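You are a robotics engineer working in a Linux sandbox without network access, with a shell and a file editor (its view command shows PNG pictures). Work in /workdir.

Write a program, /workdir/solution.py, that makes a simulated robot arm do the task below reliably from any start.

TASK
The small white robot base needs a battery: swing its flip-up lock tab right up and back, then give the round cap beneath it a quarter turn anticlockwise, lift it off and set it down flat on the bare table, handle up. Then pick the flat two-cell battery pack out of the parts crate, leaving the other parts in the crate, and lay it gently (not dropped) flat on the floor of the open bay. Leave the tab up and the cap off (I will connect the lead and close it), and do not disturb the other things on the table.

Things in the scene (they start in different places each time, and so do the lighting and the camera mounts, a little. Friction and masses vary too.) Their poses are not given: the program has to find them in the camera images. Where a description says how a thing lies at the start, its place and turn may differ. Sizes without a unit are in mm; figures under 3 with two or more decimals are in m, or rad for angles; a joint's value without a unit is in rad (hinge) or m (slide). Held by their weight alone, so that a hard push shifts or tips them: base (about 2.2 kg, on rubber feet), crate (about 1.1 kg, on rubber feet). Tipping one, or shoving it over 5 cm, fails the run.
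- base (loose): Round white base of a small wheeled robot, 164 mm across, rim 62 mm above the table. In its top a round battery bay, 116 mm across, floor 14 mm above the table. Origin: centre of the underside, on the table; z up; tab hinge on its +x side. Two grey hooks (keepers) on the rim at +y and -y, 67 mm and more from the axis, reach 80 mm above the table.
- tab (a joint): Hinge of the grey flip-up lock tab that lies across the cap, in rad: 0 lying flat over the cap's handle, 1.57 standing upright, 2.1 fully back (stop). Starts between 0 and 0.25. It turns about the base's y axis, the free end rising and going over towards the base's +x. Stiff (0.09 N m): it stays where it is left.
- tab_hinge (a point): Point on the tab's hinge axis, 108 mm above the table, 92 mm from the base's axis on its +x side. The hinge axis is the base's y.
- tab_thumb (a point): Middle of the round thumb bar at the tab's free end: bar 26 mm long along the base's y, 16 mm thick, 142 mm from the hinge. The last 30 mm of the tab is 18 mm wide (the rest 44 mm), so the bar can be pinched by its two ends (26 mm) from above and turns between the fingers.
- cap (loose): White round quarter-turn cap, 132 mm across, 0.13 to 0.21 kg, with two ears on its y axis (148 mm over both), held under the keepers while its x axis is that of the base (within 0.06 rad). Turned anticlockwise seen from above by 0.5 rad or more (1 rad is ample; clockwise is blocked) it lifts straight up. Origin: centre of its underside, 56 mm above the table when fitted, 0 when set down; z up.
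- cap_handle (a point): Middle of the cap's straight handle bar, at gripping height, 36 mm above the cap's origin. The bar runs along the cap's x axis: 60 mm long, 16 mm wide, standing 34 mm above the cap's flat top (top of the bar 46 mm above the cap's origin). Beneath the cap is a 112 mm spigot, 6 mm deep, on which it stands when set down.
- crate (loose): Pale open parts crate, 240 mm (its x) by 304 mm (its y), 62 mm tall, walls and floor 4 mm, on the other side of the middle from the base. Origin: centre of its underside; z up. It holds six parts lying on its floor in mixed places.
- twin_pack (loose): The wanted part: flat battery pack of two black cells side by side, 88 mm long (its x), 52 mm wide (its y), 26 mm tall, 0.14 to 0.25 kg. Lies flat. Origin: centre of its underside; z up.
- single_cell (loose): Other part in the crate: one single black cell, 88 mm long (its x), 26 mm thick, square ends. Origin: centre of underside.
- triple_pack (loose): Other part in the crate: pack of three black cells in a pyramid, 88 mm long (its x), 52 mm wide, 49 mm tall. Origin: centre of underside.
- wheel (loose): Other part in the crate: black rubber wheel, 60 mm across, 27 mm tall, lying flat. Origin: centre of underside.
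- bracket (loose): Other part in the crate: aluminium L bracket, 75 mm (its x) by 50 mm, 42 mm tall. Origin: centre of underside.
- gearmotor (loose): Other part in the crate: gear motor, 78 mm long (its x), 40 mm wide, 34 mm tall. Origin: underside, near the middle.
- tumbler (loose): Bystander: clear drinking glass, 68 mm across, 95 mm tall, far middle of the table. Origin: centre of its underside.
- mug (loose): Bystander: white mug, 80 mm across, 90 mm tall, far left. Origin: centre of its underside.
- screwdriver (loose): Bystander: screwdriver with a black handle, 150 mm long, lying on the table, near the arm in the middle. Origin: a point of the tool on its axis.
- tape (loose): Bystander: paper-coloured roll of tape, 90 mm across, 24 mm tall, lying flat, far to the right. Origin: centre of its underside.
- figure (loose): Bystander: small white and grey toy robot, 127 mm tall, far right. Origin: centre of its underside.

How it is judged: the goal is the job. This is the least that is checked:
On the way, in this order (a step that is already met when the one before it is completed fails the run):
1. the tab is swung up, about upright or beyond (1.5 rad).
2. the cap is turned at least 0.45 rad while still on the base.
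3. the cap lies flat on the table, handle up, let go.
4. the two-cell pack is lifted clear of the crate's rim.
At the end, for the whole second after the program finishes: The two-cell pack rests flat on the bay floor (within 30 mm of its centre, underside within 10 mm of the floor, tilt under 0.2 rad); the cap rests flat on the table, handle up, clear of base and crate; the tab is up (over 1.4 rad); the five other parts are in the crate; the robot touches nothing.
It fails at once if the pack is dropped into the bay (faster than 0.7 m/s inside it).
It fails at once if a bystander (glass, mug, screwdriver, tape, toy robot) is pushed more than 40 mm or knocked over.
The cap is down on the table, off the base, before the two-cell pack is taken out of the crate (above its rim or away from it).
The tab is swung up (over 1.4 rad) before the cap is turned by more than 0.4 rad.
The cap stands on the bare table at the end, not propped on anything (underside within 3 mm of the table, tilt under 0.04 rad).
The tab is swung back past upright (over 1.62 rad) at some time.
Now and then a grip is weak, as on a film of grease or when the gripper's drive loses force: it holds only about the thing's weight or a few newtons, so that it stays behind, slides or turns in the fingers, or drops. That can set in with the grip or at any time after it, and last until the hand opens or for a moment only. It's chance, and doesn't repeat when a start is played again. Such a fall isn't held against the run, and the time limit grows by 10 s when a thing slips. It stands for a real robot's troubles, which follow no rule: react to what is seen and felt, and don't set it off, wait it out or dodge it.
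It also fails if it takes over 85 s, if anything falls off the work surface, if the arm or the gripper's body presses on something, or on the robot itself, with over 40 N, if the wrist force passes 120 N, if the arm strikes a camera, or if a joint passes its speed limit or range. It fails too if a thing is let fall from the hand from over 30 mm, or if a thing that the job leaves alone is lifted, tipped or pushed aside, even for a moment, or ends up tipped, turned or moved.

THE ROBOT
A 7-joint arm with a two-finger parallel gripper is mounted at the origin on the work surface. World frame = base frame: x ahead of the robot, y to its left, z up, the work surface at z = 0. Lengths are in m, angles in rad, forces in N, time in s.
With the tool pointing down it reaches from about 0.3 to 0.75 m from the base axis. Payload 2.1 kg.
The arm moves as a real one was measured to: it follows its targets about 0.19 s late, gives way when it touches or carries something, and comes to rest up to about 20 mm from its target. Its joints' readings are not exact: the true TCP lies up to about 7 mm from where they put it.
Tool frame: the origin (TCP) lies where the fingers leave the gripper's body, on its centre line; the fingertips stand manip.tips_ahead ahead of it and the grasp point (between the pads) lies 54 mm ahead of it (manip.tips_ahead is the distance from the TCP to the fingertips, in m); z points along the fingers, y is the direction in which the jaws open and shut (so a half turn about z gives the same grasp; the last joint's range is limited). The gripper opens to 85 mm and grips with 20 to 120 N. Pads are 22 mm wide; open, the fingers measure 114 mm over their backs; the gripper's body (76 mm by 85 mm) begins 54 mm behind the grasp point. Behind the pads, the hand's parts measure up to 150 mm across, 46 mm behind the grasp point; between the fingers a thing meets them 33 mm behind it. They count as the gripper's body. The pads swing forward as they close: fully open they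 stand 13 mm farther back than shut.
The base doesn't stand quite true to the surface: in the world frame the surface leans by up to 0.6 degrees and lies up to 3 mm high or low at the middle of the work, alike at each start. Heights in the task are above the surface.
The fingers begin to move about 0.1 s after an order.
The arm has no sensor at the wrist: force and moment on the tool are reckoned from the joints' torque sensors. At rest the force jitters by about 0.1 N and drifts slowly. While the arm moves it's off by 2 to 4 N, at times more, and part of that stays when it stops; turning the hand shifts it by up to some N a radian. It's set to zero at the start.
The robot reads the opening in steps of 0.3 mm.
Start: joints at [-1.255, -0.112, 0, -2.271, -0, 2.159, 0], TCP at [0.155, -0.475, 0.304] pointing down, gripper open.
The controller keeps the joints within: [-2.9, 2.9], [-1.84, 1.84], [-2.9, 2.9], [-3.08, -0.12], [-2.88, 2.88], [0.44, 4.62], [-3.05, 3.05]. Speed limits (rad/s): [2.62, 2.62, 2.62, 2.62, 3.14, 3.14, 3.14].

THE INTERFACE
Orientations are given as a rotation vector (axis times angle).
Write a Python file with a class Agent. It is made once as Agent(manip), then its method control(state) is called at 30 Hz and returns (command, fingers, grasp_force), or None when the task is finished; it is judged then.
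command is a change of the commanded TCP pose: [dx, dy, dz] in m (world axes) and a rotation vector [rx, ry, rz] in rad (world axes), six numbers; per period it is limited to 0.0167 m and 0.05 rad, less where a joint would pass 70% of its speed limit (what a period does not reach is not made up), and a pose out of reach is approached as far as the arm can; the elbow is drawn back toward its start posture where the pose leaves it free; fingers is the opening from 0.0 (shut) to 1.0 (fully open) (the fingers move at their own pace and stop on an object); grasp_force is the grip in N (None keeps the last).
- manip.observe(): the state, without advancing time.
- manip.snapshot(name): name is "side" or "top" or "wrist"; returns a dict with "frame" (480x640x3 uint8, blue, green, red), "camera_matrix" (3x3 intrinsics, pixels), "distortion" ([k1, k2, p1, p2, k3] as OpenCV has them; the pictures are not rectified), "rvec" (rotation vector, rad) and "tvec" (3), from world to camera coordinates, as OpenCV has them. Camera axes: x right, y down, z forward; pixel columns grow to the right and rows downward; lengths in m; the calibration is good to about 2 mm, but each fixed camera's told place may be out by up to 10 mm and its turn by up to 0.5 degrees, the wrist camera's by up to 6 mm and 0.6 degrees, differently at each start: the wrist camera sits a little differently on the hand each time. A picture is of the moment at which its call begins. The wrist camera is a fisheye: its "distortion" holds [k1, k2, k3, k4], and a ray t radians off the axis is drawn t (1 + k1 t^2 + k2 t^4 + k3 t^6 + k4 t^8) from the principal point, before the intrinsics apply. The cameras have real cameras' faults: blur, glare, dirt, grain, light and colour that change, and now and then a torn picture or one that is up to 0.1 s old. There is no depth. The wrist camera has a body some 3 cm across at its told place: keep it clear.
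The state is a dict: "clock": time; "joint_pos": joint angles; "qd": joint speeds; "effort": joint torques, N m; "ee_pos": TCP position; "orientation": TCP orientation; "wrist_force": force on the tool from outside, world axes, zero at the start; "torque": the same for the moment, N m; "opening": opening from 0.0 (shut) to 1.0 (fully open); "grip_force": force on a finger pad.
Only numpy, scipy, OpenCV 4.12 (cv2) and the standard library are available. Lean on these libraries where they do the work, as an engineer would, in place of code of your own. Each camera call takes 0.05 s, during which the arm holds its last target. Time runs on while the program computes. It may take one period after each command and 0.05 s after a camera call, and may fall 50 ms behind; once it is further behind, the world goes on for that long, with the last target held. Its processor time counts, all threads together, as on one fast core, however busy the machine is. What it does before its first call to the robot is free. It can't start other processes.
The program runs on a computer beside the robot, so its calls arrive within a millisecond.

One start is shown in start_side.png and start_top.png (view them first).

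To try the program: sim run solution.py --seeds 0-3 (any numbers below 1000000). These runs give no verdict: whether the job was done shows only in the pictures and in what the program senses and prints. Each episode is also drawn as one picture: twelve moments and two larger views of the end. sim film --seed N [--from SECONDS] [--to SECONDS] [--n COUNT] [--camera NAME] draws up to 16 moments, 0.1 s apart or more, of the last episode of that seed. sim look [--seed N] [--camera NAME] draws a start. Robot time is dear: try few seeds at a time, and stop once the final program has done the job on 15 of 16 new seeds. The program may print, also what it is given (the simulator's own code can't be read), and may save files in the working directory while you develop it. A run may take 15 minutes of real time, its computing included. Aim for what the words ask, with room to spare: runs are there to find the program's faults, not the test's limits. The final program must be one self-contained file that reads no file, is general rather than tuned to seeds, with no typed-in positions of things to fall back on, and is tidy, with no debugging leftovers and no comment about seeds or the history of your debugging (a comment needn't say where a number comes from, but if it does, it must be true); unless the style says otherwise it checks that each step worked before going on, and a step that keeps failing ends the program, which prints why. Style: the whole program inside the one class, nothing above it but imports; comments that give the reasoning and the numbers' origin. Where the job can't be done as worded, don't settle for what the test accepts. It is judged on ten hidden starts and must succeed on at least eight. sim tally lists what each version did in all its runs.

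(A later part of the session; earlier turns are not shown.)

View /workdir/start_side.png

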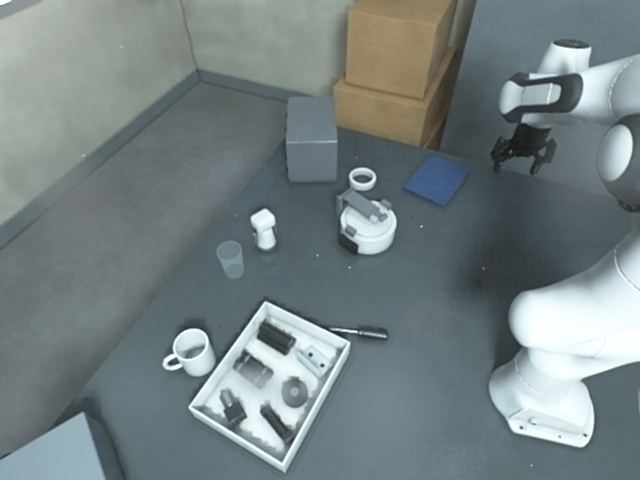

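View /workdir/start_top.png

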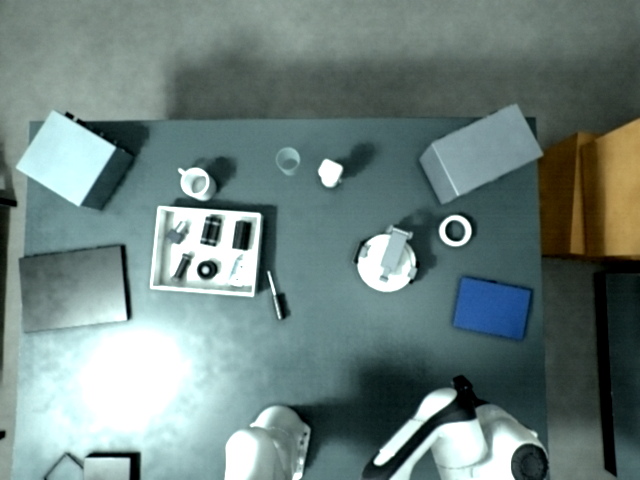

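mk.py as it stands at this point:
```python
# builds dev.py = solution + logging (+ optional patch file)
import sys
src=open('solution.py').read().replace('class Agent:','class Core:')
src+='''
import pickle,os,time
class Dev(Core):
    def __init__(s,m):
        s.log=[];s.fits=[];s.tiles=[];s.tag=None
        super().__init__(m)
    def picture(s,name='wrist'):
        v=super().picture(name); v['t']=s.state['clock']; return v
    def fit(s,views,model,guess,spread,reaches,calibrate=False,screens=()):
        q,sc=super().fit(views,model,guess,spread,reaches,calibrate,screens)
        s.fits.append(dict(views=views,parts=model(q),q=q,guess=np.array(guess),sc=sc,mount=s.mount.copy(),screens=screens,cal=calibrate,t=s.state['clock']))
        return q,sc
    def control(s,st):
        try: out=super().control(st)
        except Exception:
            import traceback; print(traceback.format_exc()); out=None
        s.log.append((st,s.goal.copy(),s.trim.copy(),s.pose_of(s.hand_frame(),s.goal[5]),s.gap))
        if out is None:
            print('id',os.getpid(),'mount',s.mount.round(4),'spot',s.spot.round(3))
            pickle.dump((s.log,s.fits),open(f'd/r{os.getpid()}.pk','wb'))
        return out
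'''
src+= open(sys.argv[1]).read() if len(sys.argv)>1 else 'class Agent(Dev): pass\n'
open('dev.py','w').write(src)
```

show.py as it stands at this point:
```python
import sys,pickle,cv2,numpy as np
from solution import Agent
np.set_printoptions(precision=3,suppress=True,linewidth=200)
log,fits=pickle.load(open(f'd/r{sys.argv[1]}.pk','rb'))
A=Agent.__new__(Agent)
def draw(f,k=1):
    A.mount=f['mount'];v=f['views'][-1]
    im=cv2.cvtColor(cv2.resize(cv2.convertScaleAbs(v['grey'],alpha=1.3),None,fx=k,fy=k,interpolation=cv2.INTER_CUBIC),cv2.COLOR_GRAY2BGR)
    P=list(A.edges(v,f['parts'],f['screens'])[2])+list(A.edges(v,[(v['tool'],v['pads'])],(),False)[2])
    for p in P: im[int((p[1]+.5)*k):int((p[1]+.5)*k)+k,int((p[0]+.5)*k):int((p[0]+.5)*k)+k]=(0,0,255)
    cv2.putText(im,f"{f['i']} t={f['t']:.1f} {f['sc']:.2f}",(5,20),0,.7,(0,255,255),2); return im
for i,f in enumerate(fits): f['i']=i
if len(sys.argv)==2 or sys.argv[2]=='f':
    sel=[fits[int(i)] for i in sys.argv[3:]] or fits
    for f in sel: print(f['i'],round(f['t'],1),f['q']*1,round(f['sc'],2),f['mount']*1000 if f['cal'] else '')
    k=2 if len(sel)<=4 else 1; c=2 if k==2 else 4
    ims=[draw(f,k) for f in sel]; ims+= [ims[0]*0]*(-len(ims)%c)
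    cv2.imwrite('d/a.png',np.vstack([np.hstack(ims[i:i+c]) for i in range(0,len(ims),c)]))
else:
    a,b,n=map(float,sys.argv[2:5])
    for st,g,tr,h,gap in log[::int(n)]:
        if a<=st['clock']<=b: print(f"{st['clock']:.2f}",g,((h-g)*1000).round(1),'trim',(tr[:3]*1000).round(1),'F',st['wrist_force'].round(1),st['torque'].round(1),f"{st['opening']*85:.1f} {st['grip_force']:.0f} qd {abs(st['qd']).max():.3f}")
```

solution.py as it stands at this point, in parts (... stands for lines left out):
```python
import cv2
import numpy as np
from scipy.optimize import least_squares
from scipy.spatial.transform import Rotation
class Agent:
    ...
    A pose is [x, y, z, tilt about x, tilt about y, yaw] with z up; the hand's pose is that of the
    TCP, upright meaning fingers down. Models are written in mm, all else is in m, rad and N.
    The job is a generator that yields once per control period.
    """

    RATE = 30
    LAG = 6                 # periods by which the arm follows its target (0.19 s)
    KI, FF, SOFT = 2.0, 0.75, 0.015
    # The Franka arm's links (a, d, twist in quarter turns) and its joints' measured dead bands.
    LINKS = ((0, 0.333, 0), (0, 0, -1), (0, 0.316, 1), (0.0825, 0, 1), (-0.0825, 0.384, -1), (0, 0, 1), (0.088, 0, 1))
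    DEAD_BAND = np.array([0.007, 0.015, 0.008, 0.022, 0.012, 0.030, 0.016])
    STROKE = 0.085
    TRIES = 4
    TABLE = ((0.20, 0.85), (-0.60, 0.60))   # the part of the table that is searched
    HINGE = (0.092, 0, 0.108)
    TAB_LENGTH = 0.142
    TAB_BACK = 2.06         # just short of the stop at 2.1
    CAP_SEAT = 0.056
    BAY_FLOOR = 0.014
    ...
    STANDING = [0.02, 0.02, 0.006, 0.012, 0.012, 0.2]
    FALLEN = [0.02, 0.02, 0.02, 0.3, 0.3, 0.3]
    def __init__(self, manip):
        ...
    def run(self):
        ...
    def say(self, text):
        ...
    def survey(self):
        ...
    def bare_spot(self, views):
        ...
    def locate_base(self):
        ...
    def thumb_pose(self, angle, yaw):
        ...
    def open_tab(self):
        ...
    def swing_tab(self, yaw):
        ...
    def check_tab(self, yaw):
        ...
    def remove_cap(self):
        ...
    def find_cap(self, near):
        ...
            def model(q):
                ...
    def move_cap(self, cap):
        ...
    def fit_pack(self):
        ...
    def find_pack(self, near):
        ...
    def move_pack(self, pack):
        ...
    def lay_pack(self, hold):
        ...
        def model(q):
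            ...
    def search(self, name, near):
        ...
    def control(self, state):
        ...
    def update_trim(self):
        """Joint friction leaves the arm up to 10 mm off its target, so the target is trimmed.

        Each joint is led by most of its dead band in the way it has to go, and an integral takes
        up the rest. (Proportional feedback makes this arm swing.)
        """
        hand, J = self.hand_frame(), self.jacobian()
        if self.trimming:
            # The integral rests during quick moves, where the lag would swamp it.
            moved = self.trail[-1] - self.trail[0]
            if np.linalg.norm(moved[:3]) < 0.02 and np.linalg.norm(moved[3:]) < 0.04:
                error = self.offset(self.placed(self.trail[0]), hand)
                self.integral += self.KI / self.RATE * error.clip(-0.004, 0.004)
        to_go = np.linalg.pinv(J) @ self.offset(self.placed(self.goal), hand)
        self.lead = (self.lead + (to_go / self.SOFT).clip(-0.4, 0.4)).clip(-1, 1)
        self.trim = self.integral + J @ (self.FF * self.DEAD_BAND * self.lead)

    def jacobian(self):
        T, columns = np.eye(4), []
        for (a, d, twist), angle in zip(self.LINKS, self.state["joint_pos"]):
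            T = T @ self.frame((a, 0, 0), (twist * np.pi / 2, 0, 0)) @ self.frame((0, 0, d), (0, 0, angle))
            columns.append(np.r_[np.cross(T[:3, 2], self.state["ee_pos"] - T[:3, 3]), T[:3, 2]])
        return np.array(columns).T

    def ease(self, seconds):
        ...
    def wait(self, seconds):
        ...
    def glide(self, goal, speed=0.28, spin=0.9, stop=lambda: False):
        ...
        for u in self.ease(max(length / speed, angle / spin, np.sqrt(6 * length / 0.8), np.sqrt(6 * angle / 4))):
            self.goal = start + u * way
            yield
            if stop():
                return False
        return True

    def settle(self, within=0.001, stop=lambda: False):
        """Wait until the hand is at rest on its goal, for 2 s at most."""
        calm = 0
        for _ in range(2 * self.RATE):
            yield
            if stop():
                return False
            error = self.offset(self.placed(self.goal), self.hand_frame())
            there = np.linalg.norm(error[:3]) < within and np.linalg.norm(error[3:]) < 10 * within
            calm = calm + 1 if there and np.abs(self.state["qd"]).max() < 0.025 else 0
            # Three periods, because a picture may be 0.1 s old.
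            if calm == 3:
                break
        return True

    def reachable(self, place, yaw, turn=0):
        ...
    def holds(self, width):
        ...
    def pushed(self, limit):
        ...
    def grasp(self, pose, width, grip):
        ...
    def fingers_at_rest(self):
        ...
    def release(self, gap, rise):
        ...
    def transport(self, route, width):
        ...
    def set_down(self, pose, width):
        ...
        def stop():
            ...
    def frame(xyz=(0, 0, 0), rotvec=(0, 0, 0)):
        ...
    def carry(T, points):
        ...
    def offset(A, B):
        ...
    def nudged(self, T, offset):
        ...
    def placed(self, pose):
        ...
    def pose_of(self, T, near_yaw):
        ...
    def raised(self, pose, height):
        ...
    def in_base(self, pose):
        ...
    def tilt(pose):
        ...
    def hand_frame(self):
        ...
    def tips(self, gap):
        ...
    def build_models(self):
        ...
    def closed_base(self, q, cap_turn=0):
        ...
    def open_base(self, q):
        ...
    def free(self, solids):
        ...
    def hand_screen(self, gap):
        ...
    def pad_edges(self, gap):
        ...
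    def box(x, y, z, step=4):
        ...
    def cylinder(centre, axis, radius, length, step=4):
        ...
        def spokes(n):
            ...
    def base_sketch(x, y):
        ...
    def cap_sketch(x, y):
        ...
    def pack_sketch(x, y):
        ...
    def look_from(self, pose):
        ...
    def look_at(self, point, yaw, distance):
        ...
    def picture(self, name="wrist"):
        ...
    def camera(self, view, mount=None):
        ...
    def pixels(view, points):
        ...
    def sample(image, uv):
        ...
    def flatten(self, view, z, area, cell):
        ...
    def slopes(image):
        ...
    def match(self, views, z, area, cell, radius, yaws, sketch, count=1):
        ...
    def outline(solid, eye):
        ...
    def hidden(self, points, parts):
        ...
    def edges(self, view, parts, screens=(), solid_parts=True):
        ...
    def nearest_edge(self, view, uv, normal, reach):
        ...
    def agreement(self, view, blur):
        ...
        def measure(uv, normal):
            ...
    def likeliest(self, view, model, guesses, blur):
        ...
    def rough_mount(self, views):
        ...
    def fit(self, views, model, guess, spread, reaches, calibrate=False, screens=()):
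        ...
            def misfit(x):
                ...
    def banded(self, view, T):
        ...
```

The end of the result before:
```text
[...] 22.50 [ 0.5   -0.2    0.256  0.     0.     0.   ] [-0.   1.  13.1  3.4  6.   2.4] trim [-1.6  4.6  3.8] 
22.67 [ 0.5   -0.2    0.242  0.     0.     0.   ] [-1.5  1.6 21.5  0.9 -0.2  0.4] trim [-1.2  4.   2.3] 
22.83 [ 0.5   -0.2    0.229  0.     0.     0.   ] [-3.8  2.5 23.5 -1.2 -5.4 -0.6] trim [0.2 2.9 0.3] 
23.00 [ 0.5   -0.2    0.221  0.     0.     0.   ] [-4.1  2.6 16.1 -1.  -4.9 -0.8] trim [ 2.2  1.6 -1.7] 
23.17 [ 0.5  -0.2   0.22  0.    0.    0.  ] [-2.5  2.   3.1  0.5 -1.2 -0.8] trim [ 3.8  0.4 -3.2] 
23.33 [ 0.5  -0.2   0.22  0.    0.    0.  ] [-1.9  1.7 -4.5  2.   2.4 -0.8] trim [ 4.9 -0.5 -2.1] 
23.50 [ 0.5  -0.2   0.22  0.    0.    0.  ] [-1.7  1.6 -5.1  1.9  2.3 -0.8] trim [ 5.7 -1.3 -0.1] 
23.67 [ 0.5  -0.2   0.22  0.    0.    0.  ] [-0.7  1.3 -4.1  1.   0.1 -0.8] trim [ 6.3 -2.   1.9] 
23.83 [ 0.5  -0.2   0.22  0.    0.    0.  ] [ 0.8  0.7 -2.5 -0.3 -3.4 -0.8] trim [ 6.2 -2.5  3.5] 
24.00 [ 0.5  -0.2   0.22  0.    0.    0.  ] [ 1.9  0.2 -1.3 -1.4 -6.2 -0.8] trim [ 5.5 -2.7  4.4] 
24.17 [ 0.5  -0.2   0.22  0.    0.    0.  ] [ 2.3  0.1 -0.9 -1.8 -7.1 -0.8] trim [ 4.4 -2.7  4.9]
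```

```bash
cd /workdir; cat > ed.py <<'E'
s=open('solution.py').read()
def rep(a,b,new):
    global s
    assert s.count(a)==1,(a,s.count(a))
    i=s.index(a); j=s.index(b,i)
    s=s[:i]+new+s[j:]
def sub(a,b):
    global s
    assert s.count(a)==1,(a,s.count(a)); s=s.replace(a,b)
def save(): open('solution.py','w').write(s)
E
python3 - <<'E'
from ed import *
rep("        to_go = np.linalg","    def jacobian",'''        step = np.linalg.pinv(J) @ self.offset(self.placed(self.trail[-1]), self.placed(self.trail[-2]))
        self.lead = (self.lead + (step / 0.004).clip(-0.4, 0.4)).clip(-1, 1)
        self.trim = self.integral + J @ (0.6 * self.DEAD_BAND * self.lead)

''')
sub("    KI, FF, SOFT = 2.0, 0.75, 0.015\n","")
sub("self.KI / self.RATE * error.clip(-0.004, 0.004)","3 / self.RATE * error.clip(-0.005, 0.005)")
sub("def settle(self, within=0.001,","def settle(self, within=0.0015,")
save()
E
python3 mk.py; sim run dev.py --seeds 1 | tee out; id=$(grep -o 'id [0-9]*' out | cut -c4-); python3 show.py $id
```

View /workdir/d/a.png

```text
seed 1: ran (64.74 s, 1.36 s of it while the program computed)
  peaks (forces smoothed over 0.04 s; joint_speed as a share of its limit): {'wrist_N': 7.35, 'joint_speed': 0.58}
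  printed:
      9.2 s  base at [ 0.565 -0.33   0.001 -0.001  0.001  0.426  0.023], fit 0.70
     22.3 s  tab at 1.96 rad, fit 0.61
     23.8 s  cap on the base, turned 0.05 rad, fit 0.63
     31.8 s  turned the cap by 1.52 rad
     37.9 s  set down [ 2.5 -1.8 -1.7] mm from the plan
     40.1 s  cap at [ 0.41  -0.15   0.003 -0.005  0.008  2.048], fit 0.69
     45.5 s  found the pack at [ 0.64   0.194  0.006 -0.    -0.002 -0.08 ], fit 0.62
     47.7 s  taking the pack at [ 0.64   0.195  0.007  0.026 -0.011 -0.084], fit 0.55
     56.5 s  pack in the hand at [ 0.     0.    -0.075 -0.006 -0.017  0.014], fit 0.46; bay fit 0.73
     60.9 s  set down [ 1.9 -1.2  1.9] mm from the plan
     63.4 s  pack at [ 0.567 -0.332  0.016 -0.04   0.025 -0.343], fit 0.55
     63.4 s  done: tab up, cap on the table, pack in the bay
    id 30989 mount [-0.0017  0.0016  0.     -0.0093 -0.0069  0.0088] spot [ 0.406 -0.146]
seed 1 drawn, picture: /workdir/pics/film_39_1.png
1 run
0 4.8 [ 0.565 -0.333  0.002  0.     0.002  0.429  0.017] 0.65 
1 9.1 [ 0.565 -0.33   0.001 -0.001  0.001  0.426  0.023] 0.7 [ -2.545   1.268  -0.229 -11.277  -2.965   0.894]
2 12.0 [ 0.565 -0.331  0.001 -0.     0.003  0.437  0.021] 0.68 [-1.671  1.61   0.037 -9.295 -6.938  8.802]
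3 22.2 [ 0.564 -0.33   0.002 -0.002  0.003  0.451  1.958] 0.61 
4 23.8 [ 0.566 -0.33   0.002 -0.009  0.002  0.449  0.046] 0.66 
5 23.8 [ 0.566 -0.329  0.059 -0.011 -0.003  0.496] 0.63 
6 40.1 [ 0.41  -0.15   0.003 -0.005  0.008  2.048] 0.69 
7 45.3 [ 0.64   0.194  0.006 -0.    -0.002 -0.08 ] 0.62 
8 45.3 [ 0.485  0.196  0.002 -0.    -0.     0.057] 0.29 
9 45.3 [ 0.699  0.205  0.002 -0.001 -0.    -0.079] 0.16 
10 47.7 [ 0.64   0.195  0.007  0.026 -0.011 -0.084] 0.55 
11 56.3 [ 0.     0.    -0.075 -0.006 -0.017  0.014] 0.46 
12 56.3 [ 0.566 -0.329  0.001  0.     0.004  0.441] 0.73 
13 63.3 [ 0.567 -0.332  0.016 -0.04   0.025 -0.343] 0.55
```

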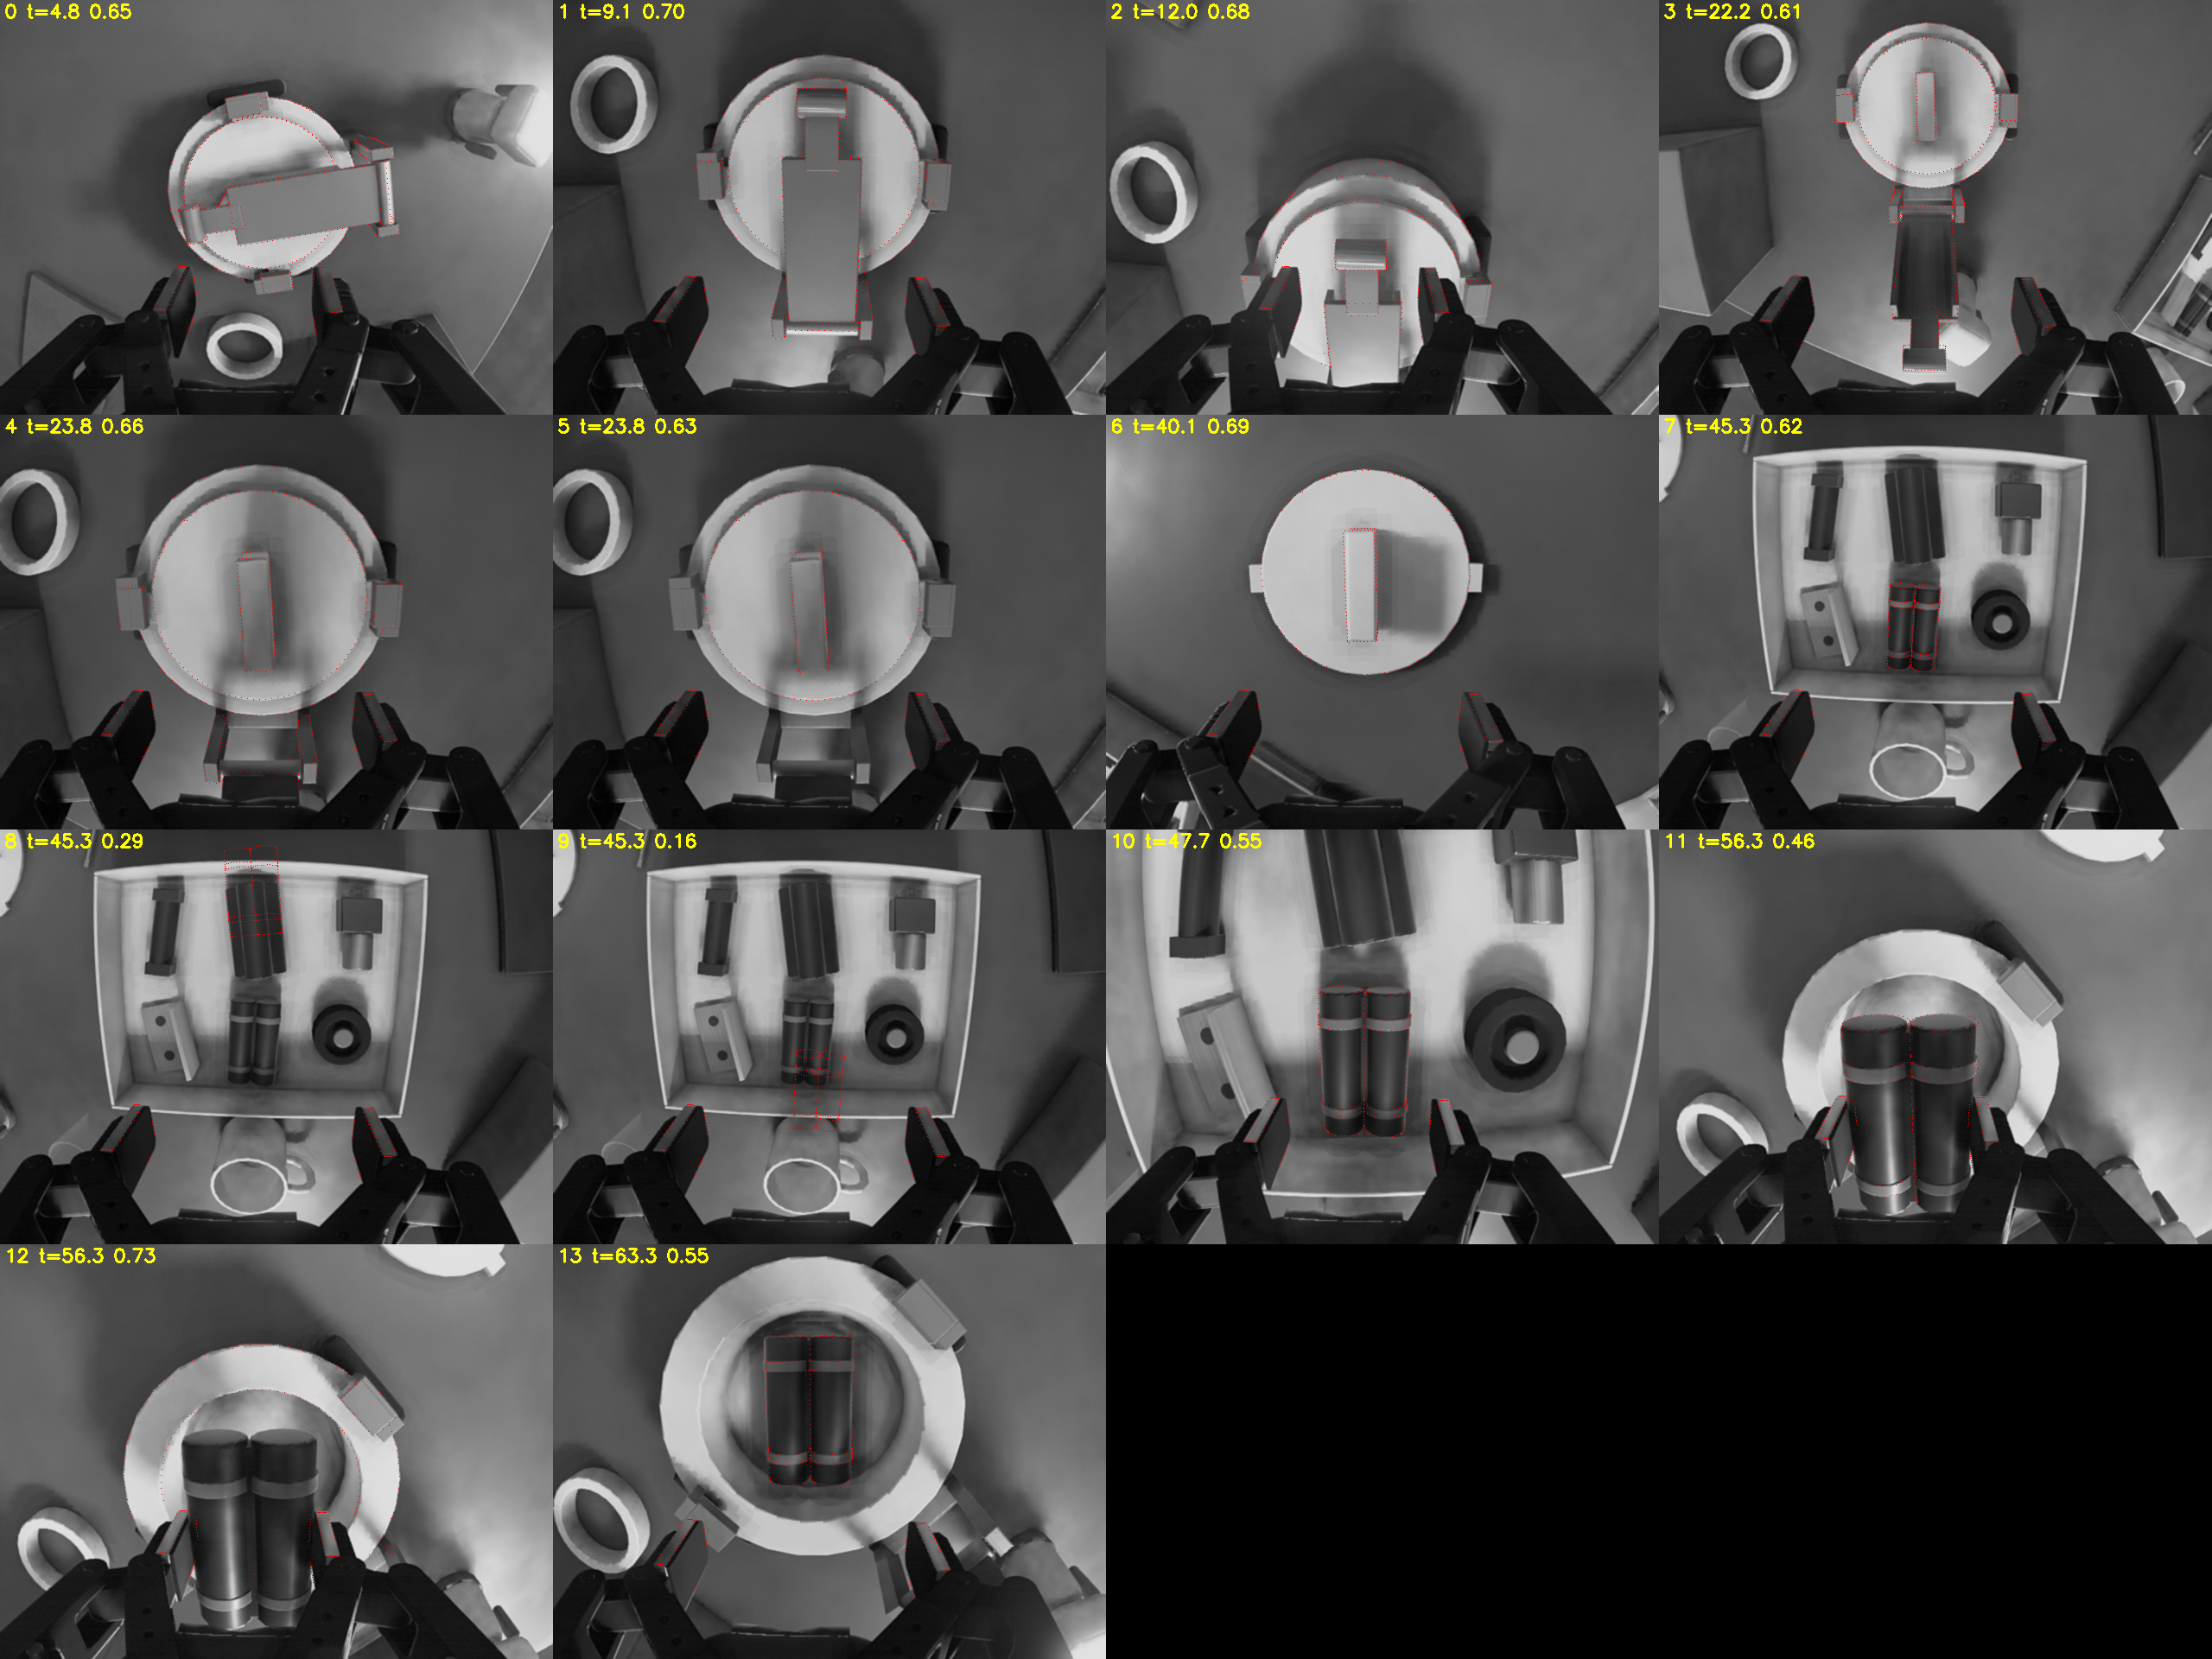

